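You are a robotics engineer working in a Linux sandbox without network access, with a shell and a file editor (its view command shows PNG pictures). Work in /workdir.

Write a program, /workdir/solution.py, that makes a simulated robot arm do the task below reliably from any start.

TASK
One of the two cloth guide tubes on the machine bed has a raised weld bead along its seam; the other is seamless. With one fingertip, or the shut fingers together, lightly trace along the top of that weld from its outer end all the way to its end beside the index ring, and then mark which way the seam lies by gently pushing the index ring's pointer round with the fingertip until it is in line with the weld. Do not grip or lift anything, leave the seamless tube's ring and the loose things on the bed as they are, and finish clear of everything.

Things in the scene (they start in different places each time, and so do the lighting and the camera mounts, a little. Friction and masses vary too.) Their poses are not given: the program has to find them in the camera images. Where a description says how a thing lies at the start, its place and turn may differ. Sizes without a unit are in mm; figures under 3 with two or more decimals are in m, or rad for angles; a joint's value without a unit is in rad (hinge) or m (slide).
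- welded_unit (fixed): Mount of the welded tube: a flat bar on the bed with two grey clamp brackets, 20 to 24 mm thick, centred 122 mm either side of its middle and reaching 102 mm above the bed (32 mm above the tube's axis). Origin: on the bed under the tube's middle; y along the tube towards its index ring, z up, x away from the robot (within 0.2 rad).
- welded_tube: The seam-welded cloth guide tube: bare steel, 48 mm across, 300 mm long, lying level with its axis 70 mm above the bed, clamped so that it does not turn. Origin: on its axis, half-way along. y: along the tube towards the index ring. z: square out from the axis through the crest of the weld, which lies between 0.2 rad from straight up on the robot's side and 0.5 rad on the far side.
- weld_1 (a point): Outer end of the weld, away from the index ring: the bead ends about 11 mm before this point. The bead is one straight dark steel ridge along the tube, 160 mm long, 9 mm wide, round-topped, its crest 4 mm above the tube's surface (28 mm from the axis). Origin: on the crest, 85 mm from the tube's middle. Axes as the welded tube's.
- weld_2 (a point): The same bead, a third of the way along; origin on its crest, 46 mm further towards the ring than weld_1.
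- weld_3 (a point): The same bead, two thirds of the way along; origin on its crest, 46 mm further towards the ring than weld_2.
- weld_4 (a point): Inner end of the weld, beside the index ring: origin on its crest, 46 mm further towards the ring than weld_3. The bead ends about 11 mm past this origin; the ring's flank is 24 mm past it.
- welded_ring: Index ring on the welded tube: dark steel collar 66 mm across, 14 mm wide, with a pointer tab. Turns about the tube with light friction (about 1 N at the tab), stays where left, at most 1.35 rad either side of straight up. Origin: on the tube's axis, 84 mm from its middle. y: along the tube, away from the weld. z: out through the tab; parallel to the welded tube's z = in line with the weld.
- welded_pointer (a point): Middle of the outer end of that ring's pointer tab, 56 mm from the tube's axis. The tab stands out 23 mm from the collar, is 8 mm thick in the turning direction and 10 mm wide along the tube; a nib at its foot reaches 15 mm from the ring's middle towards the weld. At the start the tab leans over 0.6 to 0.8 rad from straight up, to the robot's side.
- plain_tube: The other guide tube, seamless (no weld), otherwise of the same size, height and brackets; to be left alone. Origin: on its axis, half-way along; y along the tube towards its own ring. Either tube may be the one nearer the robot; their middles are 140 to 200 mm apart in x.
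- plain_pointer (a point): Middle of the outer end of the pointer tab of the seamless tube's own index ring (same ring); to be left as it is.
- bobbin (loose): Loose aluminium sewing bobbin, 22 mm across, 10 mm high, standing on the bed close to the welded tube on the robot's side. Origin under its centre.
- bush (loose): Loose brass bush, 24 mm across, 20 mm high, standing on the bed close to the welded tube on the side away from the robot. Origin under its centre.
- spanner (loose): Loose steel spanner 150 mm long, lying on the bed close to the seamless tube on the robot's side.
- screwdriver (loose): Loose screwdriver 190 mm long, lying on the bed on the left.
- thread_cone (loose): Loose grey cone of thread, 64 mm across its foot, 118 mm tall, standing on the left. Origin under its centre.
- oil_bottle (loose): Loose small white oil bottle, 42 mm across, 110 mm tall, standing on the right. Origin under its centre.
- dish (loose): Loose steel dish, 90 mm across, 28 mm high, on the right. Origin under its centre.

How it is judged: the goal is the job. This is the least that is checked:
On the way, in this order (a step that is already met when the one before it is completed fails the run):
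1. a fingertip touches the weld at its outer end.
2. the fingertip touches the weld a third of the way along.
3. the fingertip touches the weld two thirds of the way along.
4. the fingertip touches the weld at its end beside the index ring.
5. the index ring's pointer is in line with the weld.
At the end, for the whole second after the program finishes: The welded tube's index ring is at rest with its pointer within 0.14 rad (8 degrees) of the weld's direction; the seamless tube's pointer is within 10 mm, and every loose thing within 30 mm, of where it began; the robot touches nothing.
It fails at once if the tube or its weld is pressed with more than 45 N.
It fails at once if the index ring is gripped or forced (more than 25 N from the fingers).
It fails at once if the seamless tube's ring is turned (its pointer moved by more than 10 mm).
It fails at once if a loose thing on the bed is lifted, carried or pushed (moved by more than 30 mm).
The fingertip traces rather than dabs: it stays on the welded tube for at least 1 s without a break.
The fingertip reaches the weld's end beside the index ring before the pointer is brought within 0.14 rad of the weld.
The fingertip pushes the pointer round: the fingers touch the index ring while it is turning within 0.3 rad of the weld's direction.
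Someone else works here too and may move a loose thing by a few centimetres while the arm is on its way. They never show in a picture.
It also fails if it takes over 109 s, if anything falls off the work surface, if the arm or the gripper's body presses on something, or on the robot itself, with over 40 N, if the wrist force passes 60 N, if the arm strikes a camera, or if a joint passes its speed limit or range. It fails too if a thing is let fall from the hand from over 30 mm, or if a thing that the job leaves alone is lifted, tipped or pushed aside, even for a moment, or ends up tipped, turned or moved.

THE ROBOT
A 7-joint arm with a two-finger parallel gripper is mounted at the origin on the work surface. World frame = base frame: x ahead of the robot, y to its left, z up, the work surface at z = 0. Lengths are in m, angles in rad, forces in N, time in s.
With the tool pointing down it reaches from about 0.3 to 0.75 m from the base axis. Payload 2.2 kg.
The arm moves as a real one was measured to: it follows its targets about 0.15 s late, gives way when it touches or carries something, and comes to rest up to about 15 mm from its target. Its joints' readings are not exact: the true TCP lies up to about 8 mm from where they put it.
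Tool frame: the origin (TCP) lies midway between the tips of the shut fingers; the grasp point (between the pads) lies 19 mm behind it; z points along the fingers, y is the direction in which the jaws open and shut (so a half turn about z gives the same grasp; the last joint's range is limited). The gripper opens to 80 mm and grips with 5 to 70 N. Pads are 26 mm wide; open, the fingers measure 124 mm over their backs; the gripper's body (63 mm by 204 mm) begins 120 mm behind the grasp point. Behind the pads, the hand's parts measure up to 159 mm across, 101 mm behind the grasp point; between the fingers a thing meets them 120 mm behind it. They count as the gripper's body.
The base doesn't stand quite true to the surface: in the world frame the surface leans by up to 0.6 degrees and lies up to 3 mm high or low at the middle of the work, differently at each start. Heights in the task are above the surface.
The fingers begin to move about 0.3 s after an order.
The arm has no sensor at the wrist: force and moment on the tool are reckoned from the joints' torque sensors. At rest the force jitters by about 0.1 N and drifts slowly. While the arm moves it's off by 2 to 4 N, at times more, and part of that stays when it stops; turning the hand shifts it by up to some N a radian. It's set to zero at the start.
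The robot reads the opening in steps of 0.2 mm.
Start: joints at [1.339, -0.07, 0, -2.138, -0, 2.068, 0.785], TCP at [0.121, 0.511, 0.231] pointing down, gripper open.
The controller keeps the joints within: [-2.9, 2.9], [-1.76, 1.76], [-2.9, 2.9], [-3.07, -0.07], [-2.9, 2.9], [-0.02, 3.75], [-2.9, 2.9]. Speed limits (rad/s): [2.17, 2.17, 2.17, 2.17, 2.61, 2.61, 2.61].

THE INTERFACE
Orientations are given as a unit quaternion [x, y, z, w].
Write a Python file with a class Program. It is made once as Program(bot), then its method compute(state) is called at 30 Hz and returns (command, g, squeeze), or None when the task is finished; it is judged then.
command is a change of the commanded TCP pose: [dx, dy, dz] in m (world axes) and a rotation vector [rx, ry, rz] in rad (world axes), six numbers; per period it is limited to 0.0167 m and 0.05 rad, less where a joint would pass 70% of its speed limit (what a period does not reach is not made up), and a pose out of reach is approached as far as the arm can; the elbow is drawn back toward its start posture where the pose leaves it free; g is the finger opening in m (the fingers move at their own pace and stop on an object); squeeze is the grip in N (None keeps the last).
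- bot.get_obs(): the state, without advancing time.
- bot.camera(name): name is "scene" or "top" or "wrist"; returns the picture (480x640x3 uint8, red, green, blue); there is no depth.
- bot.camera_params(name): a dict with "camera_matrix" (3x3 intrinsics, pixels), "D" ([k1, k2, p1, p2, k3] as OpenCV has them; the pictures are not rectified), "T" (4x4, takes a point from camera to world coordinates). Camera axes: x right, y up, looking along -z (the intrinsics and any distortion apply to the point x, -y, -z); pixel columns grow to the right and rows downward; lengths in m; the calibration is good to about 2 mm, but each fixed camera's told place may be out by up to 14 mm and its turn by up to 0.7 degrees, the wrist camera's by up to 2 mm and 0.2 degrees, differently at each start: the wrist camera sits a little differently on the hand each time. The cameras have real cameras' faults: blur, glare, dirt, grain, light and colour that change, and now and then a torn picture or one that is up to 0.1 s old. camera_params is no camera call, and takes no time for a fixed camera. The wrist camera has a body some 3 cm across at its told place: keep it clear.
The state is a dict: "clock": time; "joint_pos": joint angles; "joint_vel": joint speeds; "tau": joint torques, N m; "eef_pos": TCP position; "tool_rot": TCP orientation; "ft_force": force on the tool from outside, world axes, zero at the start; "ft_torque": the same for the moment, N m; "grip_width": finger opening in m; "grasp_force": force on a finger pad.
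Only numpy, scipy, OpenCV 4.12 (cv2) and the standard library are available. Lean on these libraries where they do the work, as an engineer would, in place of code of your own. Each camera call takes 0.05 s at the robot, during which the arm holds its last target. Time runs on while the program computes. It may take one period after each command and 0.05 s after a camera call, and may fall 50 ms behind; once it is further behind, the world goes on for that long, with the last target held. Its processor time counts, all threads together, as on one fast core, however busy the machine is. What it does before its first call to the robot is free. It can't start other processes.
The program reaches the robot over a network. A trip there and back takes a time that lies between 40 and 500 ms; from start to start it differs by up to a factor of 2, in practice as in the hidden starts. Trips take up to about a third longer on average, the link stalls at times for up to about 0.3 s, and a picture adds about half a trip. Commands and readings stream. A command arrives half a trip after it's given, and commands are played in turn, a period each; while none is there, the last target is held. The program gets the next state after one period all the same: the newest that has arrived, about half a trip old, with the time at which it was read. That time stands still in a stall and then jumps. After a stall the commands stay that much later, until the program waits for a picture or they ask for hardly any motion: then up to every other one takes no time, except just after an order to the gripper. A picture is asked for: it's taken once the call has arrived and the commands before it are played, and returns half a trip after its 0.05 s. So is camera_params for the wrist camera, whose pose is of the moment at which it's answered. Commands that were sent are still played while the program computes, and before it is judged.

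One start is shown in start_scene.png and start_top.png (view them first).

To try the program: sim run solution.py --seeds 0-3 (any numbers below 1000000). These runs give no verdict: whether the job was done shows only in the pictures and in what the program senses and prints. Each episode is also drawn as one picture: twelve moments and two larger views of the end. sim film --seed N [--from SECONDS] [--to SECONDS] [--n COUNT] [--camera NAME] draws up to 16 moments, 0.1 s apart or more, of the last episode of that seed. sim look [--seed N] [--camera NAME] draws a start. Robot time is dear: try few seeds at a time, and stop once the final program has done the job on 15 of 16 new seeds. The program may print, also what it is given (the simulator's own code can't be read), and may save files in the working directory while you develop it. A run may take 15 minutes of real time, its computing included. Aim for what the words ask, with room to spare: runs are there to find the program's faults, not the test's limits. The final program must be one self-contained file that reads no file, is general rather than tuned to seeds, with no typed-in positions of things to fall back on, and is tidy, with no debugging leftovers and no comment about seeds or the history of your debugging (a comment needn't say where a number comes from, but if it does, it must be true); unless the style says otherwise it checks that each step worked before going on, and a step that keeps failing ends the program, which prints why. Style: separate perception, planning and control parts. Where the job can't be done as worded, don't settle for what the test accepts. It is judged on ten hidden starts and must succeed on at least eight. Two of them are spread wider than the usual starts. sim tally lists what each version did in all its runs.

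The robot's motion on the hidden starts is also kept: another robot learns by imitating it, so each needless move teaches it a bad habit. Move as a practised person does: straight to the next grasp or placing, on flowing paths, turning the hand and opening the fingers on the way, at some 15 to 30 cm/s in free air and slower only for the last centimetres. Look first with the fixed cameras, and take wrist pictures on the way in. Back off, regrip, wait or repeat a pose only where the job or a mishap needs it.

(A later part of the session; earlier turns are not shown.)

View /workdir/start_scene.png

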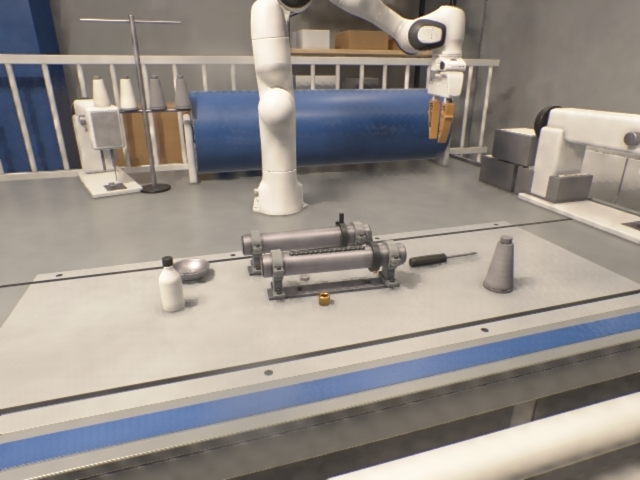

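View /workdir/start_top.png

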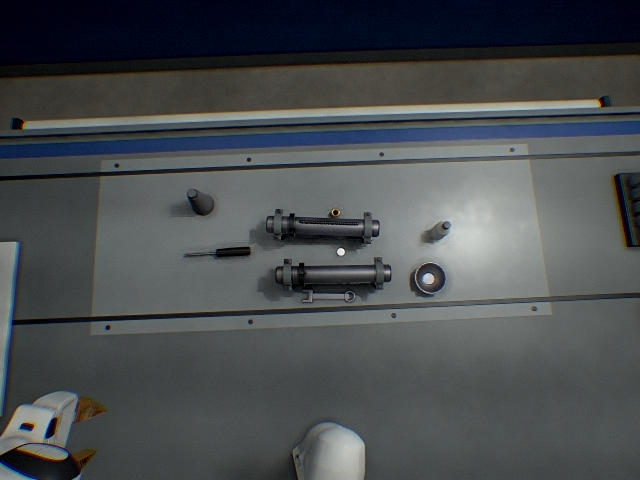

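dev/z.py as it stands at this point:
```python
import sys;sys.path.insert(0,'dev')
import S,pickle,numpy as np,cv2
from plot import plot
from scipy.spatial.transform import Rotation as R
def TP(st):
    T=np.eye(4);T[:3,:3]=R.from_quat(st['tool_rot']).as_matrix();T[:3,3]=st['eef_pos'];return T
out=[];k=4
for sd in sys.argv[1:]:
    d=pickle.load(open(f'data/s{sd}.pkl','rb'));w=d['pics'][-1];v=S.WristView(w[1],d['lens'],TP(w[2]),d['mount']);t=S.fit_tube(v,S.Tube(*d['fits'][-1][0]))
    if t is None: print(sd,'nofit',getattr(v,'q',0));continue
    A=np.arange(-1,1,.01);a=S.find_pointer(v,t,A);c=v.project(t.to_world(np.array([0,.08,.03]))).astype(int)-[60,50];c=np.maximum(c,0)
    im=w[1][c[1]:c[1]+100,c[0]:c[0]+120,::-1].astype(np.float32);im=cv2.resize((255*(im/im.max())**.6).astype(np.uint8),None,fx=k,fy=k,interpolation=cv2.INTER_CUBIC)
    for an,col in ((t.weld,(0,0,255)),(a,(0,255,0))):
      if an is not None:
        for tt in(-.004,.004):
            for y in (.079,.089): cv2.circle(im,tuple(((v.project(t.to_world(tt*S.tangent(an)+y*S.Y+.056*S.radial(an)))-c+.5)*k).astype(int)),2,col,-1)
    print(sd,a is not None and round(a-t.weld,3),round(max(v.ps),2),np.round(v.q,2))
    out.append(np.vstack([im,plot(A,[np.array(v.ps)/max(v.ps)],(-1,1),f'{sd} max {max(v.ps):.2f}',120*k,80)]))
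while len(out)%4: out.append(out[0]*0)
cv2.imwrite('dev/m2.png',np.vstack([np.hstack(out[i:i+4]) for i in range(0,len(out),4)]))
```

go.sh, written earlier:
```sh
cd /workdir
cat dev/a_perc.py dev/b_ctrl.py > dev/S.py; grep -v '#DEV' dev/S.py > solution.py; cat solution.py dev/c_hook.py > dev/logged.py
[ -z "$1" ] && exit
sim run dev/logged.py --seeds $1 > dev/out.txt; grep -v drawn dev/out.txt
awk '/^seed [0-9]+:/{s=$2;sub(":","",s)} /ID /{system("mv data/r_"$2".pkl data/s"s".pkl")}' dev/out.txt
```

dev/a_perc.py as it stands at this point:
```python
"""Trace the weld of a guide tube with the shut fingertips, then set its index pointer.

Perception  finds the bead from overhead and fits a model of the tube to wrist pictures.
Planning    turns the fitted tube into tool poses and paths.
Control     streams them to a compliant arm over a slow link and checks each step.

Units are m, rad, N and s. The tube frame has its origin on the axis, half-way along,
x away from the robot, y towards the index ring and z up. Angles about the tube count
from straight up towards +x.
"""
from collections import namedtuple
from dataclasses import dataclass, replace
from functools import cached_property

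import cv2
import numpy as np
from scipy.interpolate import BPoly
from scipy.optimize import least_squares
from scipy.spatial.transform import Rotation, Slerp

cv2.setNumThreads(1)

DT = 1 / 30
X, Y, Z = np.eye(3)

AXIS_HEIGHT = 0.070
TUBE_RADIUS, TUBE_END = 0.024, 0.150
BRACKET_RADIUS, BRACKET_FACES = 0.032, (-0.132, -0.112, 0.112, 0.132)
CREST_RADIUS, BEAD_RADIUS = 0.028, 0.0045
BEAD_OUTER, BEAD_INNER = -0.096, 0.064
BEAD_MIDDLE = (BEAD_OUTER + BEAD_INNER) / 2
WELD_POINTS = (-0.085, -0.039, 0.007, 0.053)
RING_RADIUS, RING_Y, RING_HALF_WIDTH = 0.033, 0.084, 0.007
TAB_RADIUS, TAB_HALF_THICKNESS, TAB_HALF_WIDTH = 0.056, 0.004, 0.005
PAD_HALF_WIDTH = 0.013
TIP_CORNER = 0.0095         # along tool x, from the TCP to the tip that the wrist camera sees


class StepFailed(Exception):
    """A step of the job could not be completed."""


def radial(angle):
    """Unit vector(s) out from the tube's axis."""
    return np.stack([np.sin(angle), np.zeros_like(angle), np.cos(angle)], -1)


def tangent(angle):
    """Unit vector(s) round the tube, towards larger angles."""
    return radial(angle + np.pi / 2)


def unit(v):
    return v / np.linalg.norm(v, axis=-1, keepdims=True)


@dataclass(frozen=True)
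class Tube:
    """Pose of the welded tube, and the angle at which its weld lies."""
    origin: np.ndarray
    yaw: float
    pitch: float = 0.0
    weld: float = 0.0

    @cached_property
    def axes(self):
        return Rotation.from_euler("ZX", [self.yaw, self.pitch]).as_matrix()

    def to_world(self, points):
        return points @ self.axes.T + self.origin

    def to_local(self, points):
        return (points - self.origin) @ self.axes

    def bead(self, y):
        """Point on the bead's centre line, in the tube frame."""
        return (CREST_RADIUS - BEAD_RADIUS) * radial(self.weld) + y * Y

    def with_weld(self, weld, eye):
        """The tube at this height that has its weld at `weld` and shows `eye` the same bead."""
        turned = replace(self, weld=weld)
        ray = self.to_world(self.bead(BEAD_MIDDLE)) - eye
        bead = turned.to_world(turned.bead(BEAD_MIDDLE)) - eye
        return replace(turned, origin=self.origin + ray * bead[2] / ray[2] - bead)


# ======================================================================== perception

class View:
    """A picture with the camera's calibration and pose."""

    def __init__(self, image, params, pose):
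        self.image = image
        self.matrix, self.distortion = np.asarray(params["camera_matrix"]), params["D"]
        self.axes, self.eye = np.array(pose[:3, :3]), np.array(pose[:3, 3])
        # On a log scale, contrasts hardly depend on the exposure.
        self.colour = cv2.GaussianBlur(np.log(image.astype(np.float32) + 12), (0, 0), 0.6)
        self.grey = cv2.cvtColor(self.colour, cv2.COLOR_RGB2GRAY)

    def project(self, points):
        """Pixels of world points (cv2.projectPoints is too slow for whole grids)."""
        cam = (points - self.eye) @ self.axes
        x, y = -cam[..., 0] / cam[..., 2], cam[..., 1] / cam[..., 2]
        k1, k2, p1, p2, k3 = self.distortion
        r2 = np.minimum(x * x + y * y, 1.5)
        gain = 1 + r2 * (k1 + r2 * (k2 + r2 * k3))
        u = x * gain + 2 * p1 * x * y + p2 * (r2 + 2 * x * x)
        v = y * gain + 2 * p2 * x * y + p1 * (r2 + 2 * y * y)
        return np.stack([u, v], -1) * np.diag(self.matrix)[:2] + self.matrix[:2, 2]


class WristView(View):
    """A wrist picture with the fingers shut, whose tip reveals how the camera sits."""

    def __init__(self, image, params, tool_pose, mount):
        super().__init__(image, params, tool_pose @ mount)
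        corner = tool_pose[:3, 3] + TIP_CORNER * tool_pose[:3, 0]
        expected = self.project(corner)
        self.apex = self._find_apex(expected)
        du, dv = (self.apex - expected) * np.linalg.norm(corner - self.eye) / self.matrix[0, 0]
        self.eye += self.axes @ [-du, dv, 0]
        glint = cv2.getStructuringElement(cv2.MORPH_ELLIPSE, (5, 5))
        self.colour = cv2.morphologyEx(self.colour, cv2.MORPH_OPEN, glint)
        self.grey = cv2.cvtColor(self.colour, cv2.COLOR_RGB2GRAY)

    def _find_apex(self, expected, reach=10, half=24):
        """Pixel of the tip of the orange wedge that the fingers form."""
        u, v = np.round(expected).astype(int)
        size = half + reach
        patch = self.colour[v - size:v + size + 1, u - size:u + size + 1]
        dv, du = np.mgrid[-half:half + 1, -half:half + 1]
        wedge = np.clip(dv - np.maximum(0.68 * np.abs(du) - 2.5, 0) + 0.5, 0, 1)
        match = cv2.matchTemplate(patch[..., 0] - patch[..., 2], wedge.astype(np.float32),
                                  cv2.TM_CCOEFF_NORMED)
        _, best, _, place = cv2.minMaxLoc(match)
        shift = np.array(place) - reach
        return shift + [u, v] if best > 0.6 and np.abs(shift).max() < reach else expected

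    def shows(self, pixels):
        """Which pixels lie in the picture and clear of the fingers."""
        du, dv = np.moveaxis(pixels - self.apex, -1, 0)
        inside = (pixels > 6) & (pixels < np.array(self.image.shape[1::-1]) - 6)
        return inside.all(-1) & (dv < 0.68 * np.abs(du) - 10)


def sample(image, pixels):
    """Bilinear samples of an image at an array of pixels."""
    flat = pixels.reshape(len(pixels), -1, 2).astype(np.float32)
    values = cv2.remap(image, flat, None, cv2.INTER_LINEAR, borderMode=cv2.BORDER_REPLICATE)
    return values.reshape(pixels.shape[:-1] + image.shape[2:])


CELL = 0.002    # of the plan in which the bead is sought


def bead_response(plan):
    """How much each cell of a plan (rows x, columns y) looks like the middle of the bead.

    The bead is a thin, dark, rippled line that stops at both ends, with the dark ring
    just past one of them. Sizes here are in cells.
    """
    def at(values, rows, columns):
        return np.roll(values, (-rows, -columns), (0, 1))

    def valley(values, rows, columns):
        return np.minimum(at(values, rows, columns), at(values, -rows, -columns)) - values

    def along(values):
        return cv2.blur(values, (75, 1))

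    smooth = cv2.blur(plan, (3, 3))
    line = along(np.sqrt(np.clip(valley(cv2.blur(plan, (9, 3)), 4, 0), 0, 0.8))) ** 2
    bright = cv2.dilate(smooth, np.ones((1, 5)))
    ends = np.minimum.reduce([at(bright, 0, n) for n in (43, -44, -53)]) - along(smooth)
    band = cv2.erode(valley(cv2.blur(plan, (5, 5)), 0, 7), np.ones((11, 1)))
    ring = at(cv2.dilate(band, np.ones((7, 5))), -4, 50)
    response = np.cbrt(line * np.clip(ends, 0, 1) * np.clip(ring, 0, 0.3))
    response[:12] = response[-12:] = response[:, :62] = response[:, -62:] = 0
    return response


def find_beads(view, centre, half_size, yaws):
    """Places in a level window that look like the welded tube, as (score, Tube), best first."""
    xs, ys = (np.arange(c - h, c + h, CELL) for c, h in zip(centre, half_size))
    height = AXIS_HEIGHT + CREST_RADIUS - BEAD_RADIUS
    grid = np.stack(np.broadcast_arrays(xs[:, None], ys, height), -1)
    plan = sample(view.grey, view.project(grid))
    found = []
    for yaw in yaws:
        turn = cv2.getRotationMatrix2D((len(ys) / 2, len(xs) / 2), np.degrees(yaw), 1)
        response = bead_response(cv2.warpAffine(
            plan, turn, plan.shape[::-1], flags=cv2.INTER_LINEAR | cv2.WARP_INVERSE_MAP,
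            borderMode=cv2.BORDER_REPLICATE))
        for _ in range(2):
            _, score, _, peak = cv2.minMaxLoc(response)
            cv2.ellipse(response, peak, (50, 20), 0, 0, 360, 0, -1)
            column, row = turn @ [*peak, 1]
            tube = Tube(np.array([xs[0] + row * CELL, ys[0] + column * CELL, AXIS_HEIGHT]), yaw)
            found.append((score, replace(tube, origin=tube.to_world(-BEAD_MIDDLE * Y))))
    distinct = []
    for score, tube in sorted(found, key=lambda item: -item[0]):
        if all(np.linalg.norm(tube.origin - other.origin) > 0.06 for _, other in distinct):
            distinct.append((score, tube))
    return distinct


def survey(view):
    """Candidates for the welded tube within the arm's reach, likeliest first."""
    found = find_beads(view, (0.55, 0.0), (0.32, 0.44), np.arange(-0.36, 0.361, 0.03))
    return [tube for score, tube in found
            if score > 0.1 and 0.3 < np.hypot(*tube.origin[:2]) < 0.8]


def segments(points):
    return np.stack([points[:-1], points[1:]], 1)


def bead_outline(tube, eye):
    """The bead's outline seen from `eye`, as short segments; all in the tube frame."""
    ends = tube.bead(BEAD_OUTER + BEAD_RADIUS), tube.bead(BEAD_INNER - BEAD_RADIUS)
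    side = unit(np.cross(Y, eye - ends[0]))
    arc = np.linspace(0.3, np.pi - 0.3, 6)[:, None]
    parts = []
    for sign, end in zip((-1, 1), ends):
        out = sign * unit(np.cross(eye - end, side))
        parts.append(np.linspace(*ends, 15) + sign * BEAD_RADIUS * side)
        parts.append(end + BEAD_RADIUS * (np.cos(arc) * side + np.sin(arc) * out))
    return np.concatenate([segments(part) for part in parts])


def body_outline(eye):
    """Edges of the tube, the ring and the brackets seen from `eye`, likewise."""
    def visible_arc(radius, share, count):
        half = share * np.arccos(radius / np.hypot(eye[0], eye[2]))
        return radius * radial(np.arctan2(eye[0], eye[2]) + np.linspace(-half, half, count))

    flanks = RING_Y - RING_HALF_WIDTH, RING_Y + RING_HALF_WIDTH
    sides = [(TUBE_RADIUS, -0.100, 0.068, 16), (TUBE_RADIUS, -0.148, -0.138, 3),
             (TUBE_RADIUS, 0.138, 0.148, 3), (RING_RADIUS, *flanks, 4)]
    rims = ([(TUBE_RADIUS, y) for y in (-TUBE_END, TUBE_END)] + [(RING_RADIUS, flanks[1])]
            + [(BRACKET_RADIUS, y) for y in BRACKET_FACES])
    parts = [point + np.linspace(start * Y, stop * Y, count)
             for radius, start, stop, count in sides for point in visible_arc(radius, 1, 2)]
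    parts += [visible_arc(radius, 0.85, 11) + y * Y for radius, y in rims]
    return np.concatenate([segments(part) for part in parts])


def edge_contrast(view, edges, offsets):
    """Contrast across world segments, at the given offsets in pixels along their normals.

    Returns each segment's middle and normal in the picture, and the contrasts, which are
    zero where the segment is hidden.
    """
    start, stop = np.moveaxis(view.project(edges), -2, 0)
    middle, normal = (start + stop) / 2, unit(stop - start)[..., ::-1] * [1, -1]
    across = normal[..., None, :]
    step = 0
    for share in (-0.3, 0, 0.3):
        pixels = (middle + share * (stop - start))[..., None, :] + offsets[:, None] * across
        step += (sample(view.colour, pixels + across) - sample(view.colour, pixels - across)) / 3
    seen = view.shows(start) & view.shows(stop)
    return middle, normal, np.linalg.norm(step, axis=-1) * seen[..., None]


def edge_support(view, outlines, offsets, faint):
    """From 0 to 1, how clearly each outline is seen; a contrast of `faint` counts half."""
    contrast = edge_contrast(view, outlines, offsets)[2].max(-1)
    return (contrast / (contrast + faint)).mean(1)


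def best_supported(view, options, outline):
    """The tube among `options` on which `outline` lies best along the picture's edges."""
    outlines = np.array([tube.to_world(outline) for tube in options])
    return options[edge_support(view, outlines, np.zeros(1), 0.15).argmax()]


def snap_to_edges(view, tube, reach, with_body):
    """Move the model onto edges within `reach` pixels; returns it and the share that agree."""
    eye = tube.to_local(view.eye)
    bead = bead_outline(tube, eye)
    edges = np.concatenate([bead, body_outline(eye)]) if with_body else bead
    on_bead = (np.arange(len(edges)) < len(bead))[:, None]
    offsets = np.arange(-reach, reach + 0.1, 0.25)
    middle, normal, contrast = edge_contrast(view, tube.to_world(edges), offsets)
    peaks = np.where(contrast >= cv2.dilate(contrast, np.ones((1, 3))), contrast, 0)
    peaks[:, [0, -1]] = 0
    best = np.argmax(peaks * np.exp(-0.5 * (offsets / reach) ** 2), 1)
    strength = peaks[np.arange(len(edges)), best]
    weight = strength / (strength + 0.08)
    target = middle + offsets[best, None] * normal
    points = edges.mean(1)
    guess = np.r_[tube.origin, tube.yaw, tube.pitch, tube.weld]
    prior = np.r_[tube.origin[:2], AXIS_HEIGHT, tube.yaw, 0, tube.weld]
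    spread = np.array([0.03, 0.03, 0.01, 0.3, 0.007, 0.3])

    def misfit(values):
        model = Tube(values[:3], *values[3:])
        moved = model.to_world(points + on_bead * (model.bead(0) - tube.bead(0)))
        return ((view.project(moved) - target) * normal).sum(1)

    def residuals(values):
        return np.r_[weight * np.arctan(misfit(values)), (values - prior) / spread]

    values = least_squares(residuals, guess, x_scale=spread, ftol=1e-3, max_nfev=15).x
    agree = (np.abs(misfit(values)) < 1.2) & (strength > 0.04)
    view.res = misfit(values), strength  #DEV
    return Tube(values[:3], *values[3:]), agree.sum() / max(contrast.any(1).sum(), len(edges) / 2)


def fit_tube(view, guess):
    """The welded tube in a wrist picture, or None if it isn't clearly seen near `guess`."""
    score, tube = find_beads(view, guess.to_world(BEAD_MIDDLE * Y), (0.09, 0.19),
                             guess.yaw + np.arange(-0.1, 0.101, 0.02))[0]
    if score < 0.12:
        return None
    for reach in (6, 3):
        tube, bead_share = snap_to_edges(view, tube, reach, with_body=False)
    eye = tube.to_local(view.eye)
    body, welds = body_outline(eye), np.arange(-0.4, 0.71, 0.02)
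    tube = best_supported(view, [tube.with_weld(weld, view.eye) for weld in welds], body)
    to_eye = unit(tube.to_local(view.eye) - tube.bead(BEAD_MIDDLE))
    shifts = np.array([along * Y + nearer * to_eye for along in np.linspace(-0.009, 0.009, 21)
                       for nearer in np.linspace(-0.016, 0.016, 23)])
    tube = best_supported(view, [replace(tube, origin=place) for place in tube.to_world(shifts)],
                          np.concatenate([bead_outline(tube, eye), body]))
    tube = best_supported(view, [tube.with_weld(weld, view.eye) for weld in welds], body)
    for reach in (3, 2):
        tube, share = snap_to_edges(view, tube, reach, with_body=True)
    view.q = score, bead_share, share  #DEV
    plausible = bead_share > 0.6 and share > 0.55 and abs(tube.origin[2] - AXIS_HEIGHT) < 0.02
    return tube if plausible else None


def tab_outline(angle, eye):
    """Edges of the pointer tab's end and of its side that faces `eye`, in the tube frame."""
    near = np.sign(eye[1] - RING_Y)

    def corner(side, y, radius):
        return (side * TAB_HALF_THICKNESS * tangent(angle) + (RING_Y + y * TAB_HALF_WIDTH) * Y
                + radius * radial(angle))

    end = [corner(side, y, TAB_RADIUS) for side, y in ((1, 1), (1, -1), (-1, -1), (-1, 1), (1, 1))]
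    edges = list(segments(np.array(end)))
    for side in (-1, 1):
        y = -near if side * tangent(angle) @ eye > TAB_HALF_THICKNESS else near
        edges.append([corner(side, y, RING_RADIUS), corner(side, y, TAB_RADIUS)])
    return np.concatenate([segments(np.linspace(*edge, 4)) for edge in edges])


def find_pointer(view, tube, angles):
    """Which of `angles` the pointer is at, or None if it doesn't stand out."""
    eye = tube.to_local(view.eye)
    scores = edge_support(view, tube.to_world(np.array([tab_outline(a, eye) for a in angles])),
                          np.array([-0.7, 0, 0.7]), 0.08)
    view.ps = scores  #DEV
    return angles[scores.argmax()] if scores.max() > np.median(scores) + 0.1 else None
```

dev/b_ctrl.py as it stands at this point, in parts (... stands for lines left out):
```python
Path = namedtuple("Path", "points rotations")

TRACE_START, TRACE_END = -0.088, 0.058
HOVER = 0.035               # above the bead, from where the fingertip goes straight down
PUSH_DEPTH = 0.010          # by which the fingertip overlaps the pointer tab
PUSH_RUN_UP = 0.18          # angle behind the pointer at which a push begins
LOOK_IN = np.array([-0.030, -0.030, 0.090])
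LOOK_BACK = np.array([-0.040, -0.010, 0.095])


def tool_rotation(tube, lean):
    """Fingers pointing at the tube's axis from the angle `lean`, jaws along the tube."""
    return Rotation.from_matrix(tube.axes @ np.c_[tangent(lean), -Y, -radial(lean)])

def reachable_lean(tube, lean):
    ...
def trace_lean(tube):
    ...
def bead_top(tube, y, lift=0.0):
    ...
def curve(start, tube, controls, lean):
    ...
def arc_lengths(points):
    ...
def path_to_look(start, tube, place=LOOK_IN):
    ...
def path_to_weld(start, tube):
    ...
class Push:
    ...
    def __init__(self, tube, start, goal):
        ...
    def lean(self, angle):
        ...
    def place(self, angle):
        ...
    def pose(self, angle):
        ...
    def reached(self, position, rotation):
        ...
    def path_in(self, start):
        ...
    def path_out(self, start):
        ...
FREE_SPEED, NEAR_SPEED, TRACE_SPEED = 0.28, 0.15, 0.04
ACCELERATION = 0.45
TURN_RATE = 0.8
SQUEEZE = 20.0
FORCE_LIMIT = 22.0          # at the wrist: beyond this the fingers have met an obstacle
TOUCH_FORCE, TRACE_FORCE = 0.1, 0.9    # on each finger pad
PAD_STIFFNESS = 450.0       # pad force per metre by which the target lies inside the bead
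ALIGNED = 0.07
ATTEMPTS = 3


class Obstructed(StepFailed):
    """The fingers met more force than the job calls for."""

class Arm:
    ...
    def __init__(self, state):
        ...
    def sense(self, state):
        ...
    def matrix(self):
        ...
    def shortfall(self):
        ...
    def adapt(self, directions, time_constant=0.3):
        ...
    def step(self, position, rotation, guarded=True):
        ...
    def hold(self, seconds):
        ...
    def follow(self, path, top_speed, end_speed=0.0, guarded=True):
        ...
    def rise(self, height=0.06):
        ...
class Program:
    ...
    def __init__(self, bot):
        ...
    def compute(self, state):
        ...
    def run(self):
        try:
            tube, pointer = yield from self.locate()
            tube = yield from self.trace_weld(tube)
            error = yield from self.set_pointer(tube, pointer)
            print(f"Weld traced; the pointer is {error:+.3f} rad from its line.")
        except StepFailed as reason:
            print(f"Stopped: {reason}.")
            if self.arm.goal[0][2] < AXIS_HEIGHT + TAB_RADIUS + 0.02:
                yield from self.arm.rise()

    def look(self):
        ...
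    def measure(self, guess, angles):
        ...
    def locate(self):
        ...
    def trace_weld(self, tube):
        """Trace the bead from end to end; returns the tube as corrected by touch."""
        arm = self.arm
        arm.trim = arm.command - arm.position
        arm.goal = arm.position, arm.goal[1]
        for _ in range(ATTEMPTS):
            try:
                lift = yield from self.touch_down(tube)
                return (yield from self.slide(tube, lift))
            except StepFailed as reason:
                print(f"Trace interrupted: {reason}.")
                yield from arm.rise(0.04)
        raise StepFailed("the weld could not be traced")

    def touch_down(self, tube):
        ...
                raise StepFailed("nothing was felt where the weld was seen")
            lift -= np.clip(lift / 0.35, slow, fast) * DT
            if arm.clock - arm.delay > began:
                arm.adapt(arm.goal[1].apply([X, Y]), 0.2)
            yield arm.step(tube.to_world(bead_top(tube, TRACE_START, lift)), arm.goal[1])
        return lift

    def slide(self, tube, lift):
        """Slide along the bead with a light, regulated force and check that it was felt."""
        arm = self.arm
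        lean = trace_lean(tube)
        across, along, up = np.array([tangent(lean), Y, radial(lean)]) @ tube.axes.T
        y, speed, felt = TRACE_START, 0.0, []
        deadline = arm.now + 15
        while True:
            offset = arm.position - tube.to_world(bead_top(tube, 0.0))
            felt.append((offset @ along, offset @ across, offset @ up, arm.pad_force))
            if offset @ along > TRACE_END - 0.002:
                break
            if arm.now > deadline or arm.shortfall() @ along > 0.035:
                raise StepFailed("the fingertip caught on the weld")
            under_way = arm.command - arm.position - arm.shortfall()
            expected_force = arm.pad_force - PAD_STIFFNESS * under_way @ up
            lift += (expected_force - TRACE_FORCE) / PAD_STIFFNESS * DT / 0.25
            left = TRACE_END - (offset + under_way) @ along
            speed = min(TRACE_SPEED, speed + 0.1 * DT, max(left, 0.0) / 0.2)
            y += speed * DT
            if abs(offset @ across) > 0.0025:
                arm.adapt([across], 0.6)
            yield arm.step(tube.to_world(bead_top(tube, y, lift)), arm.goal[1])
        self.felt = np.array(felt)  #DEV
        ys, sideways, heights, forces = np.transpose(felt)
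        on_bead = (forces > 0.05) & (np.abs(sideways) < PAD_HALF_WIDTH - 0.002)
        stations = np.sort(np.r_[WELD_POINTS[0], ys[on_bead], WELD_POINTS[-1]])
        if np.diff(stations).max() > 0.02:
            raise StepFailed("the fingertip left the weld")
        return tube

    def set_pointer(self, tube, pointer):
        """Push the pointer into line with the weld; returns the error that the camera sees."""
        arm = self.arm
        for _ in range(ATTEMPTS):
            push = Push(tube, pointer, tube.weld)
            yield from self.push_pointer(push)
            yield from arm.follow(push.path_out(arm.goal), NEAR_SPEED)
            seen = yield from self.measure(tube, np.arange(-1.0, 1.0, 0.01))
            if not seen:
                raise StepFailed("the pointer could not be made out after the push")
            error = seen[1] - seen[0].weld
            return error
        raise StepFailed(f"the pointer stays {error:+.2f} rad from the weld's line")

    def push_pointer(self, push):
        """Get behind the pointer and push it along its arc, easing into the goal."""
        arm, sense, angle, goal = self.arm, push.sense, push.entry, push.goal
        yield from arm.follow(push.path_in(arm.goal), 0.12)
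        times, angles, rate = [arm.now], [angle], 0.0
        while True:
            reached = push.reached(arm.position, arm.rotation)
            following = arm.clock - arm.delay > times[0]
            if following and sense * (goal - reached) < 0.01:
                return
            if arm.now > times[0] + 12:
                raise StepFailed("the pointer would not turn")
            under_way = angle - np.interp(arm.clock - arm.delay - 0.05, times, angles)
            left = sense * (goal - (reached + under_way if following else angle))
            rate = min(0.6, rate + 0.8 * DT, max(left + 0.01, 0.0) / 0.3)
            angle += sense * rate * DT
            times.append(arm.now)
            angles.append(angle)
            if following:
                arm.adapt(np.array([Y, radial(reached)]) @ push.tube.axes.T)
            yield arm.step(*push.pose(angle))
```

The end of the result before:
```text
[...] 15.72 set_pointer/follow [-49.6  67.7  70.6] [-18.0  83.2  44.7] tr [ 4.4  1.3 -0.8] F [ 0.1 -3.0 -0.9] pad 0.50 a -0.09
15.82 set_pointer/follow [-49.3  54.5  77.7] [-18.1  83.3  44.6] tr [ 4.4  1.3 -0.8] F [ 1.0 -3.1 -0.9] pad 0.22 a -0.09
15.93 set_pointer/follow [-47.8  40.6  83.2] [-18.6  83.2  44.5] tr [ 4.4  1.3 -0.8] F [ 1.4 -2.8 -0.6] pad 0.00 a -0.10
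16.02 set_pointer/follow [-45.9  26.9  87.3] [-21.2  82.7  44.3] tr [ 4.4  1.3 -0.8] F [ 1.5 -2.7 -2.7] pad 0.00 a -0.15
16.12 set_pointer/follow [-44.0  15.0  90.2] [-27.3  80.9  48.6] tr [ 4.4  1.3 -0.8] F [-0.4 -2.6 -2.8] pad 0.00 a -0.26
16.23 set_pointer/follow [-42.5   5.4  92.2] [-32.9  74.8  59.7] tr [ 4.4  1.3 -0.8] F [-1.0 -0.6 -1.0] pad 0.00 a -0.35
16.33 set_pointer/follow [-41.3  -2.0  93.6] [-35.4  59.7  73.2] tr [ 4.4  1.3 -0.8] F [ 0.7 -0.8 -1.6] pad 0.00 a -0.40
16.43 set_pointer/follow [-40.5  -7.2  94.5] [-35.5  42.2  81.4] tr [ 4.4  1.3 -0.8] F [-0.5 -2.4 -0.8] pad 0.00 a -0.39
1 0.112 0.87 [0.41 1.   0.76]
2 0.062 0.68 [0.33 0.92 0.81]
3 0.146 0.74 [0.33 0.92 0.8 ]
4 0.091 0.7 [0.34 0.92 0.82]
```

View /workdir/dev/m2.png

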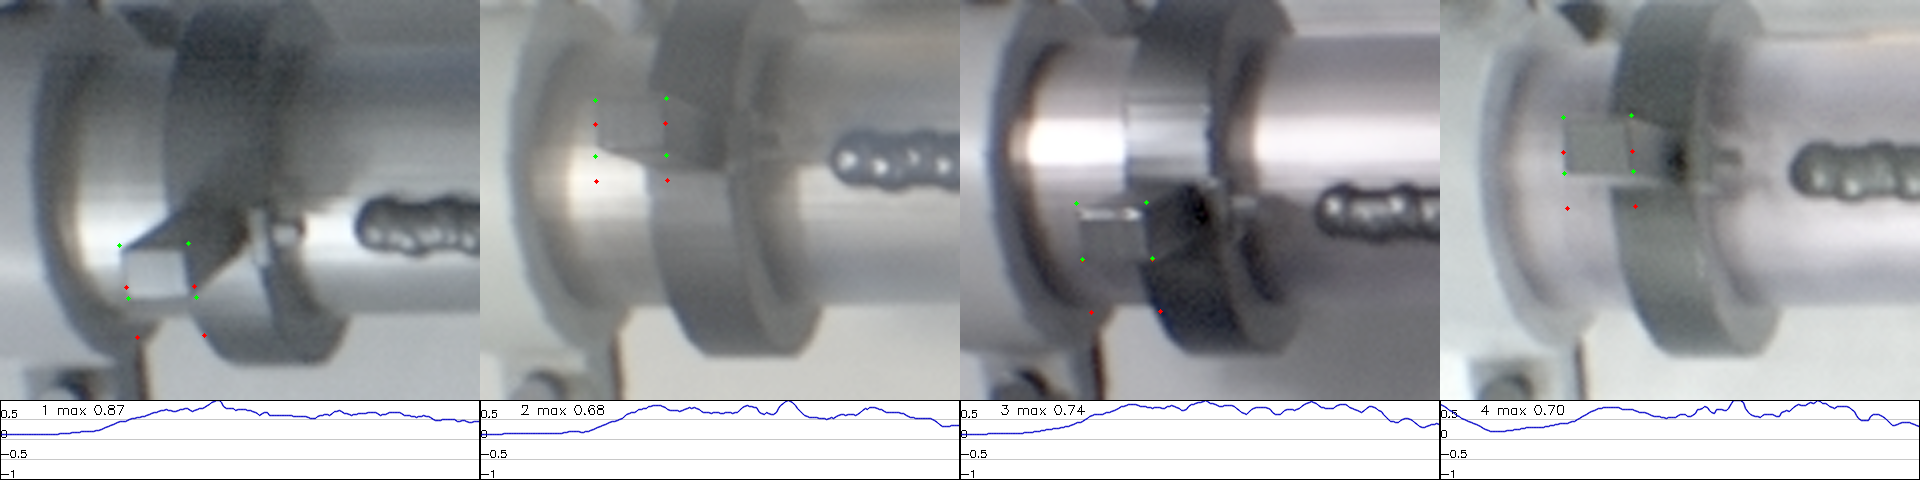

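```bash
cd /workdir; python3 - <<'E'
def rep(a,b):
    global s
    assert s.count(a)==1,a
    s=s.replace(a,b)
s=open('dev/a_perc.py').read()
a=s.index("def edge_support");b=s.index("def snap_to_edges")
s=s[:a]+'''def best_supported(view, options, outline):
    """The tube among `options` on which `outline` lies best along the picture's edges."""
    outlines = np.array([tube.to_world(outline) for tube in options])
    contrast = edge_contrast(view, outlines, np.zeros(1))[2][..., 0]
    return options[np.argmax((contrast / (contrast + 0.15)).sum(1))]


'''+s[b:]
s=s[:s.index("    scores = edge_support(")]+'''    outlines = tube.to_world(np.array([tab_outline(angle, eye) for angle in angles]))
    contrast = edge_contrast(view, outlines, np.array([-3, -0.8, 0, 0.8, 3]))[2]
    sharp = np.maximum(contrast[..., 1:4].max(-1) - contrast[..., ::4].mean(-1), 0)
    scores = (sharp / (sharp + 0.05)).mean(1)
    view.ps = scores  #DEV
    return angles[scores.argmax()] if scores.max() > np.median(scores) + 0.08 else None
'''
open('dev/a_perc.py','w').write(s)

s=open('dev/b_ctrl.py').read()
rep("0.1, 0.9 ","0.1, 0.75 ")
a=s.index("    def slide(");b=s.index("    def push_pointer")
s=s[:a]+'''    def slide(self, tube, lift):
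        """Slide along the bead with a light, regulated force and check that it was felt."""
        arm = self.arm
        lean = trace_lean(tube)
        frame = np.array([tangent(lean), Y, radial(lean)]) @ tube.axes.T
        across, along, up = frame
        y, speed, nudge, felt = TRACE_START, 0.0, np.zeros(3), []
        deadline = arm.now + 15
        while True:
            sideways, progress, _ = frame @ (arm.position - tube.to_world(bead_top(tube, 0.0)))
            if arm.pad_force > 0 and abs(sideways) < 0.008:
                felt.append(progress)
            if progress > TRACE_END - 0.002:
                break
            if arm.now > deadline or arm.shortfall() @ along > 0.035:
                raise StepFailed("the fingertip caught on the weld")
            under_way = arm.command - arm.position - arm.shortfall()
            speed = min(TRACE_SPEED, speed + 0.1 * DT,
                        max(TRACE_END - progress - under_way @ along, 0.0) / 0.2)
            y += speed * DT
            excess = min(arm.pad_force - TRACE_FORCE, TRACE_FORCE)
            lift += 0.9 * excess / PAD_STIFFNESS * DT / (arm.delay + 0.3)
            if abs(sideways) > 0.002:
                arm.adapt([across], 0.6)
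            # The nudge gets the joints through their friction as soon as they need to reverse.
            drawing_in = np.clip(-0.04 * unit(arm.position[:2]) @ along[:2], 0, 0.006)
            wanted = excess / PAD_STIFFNESS * up - (0.5 * sideways + drawing_in) * across
            nudge += (wanted - nudge) * DT / 0.25
            yield arm.step(tube.to_world(bead_top(tube, y, lift)) + nudge, arm.goal[1])
        stations = np.sort(np.clip(felt + [*WELD_SPAN], *WELD_SPAN))
        if np.diff(stations).max() > 0.015:
            raise StepFailed("the fingertip left the weld")

    def set_pointer(self, tube, pointer):
        """Push the pointer into line with the weld; returns the error that the camera sees."""
        allowance = 0.0
        for _ in range(ATTEMPTS):
            push = Push(tube, pointer, tube.weld + allowance)
            felt = yield from self.push_pointer(push)
            yield from self.arm.follow(push.path_out(self.arm.goal), FREE_SPEED)
            span = [push.goal] if felt else [push.start, push.goal]
            seen = yield from self.measure(tube, np.arange(min(span) - 0.2, max(span) + 0.2, 0.005))
            if not seen:
                raise StepFailed("the pointer could not be made out after the push")
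            tube, pointer = seen
            error = pointer - tube.weld
            if abs(error) < ALIGNED:
                return error
            print(f"The pointer is still {error:+.3f} rad from the weld's line.")
            allowance = -0.02 * np.sign(error)
        raise StepFailed("the pointer could not be brought into line")

'''+s[b:]
rep('''            if abs(sideways) > 0.002:
                arm.adapt([across], 0.6)
''','''            arm.trim -= (sideways - np.clip(sideways, -0.001, 0.001)) * across * DT / (arm.delay + 0.6)
''')
rep("easing into the goal.","easing into the goal.\n\n        Returns whether the fingers felt the pointer near the goal.\n        ")
rep("times, angles, rate = [arm.now], [angle], 0.0","times, angles, rate, felt = [arm.now], [angle], 0.25, False")
rep('''            if following and sense * (goal - reached) < 0.01:
                return
''','''            felt |= following and arm.pad_force > 0 and abs(goal - reached) < 0.1
            if following and sense * (goal - reached) < 0.015:
                return felt
''')
rep("arm.delay - 0.05, times","arm.delay - 0.15, times")
rep("rate + 0.8 * DT","rate + 1.2 * DT")
rep("            tube = yield from self.trace_weld(tube)","            yield from self.trace_weld(tube)")
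rep("Trace the bead from end to end; returns the tube as corrected by touch.","Trace the bead from its outer end to its end beside the ring.")
rep("                return (yield from self.slide(tube, lift))","                yield from self.slide(tube, lift)\n                return")
rep("-0.040, -0.010, 0.095","-0.040, -0.015, 0.095")
rep("ALIGNED = 0.07","ALIGNED = 0.08")
open('dev/b_ctrl.py','w').write(s)
E
sed -i 's/^WELD_POINTS = .*/WELD_SPAN = (-0.085, 0.053)     # the least that a trace has to cover/' dev/a_perc.py
bash dev/go.sh; python3 dev/z.py 1 2 3 4 && bash dev/go.sh 0-5 && python3 dev/pl.py 0 1 2 3 4 5 && python3 dev/z.py 0 1 2 3 4 5
```

View /workdir/dev/m.png

View /workdir/dev/m2.png

```text
1 0.112 0.83 [0.41 1.   0.76]
2 0.062 0.65 [0.33 0.92 0.81]
3 0.146 0.63 [0.33 0.92 0.8 ]
4 0.081 0.63 [0.34 0.92 0.82]
seed 0: ran (19.95 s, 0.36 s of it while the program computed)
  peaks (forces smoothed over 0.04 s; joint_speed as a share of its limit): {'wrist_N': 3.76, 'joint_speed': 0.42}
  printed:
    Weld traced; the pointer is +0.031 rad from its line.
    ID 37032
seed 1: ran (18.76 s, 0.36 s of it while the program computed)
  peaks (forces smoothed over 0.04 s; joint_speed as a share of its limit): {'wrist_N': 9.1, 'joint_speed': 0.41}
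  printed:
    Weld traced; the pointer is +0.002 rad from its line.
    ID 62991
seed 2: ran (19.18 s, 0.34 s of it while the program computed)
  peaks (forces smoothed over 0.04 s; joint_speed as a share of its limit): {'wrist_N': 12.73, 'joint_speed': 0.35}
  printed:
    Weld traced; the pointer is -0.020 rad from its line.
    ID 23453
seed 3: ran (20.7 s, 0.42 s of it while the program computed)
  peaks (forces smoothed over 0.04 s; joint_speed as a share of its limit): {'wrist_N': 13.91, 'joint_speed': 0.34}
  printed:
    Weld traced; the pointer is +0.035 rad from its line.
    ID 43034
seed 4: ran (19.97 s, 0.35 s of it while the program computed)
  peaks (forces smoothed over 0.04 s; joint_speed as a share of its limit): {'wrist_N': 3.28, 'joint_speed': 0.26}
  printed:
    Weld traced; the pointer is +0.002 rad from its line.
    ID 60374
seed 5: ran (19.9 s, 0.31 s of it while the program computed)
  peaks (forces smoothed over 0.04 s; joint_speed as a share of its limit): {'wrist_N': 8.44, 'joint_speed': 0.53}
  printed:
    Weld traced; the pointer is +0.009 rad from its line.
    ID 4238
6 run
   0 T 18.1 dl 0.40 x 0.47 w +0.41 p0 -0.65 | y -87..59 lat -1.2 +1.2 up -2.7 on 1.00 pad 0.8/2.9 | touch-p0 -0.019 y 85 pad 0.8 amax-w +0.003 dw -0.001 err +0.031 pics 3
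   1 T 16.8 dl 0.40 x 0.71 w -0.21 p0 -0.66 | y -88..62 lat +0.3 +3.1 up -0.4 on 1.00 pad 1.2/5.8 | touch-p0 -0.006 y 82 pad 0.8 amax-w -0.000 dw -0.007 err +0.002 pics 3
   2 T 17.3 dl 0.36 x 0.58 w +0.23 p0 -0.68 | y -86..58 lat -2.5 +2.3 up -0.3 on 1.00 pad 1.0/6.8 | touch-p0 -0.002 y 85 pad 0.6 amax-w -0.005 dw -0.005 err -0.020 pics 3
   3 T 18.8 dl 0.42 x 0.59 w -0.14 p0 -0.74 | y -86..61 lat -2.3 +2.0 up -1.4 on 1.00 pad 1.0/7.1 | touch-p0 -0.022 y 85 pad 0.5 amax-w +0.002 dw -0.025 err +0.035 pics 5
   4 T 17.9 dl 0.49 x 0.45 w +0.15 p0 -0.63 | y -88..59 lat -1.5 +2.3 up -0.2 on 1.00 pad 0.9/2.6 | touch-p0 -0.023 y 83 pad 1.2 amax-w -0.008 dw +0.003 err +0.002 pics 3
   5 T 18.1 dl 0.36 x 0.57 w +0.47 p0 -0.69 | y -87..57 lat -3.9 +0.9 up -1.7 on 1.00 pad 0.7/4.5 | touch-p0 -0.013 y 82 pad 0.6 amax-w -0.005 dw +0.001 err +0.009 pics 3
0 0.027 0.57 [0.38 0.79 0.77]
1 0.006 0.86 [0.45 1.   0.77]
2 -0.02 0.78 [0.29 0.92 0.84]
3 0.057 0.63 [0.36 0.87 0.61]
4 -0.001 0.7 [0.36 0.95 0.82]
5 0.124 0.61 [0.41 0.87 0.84]
```

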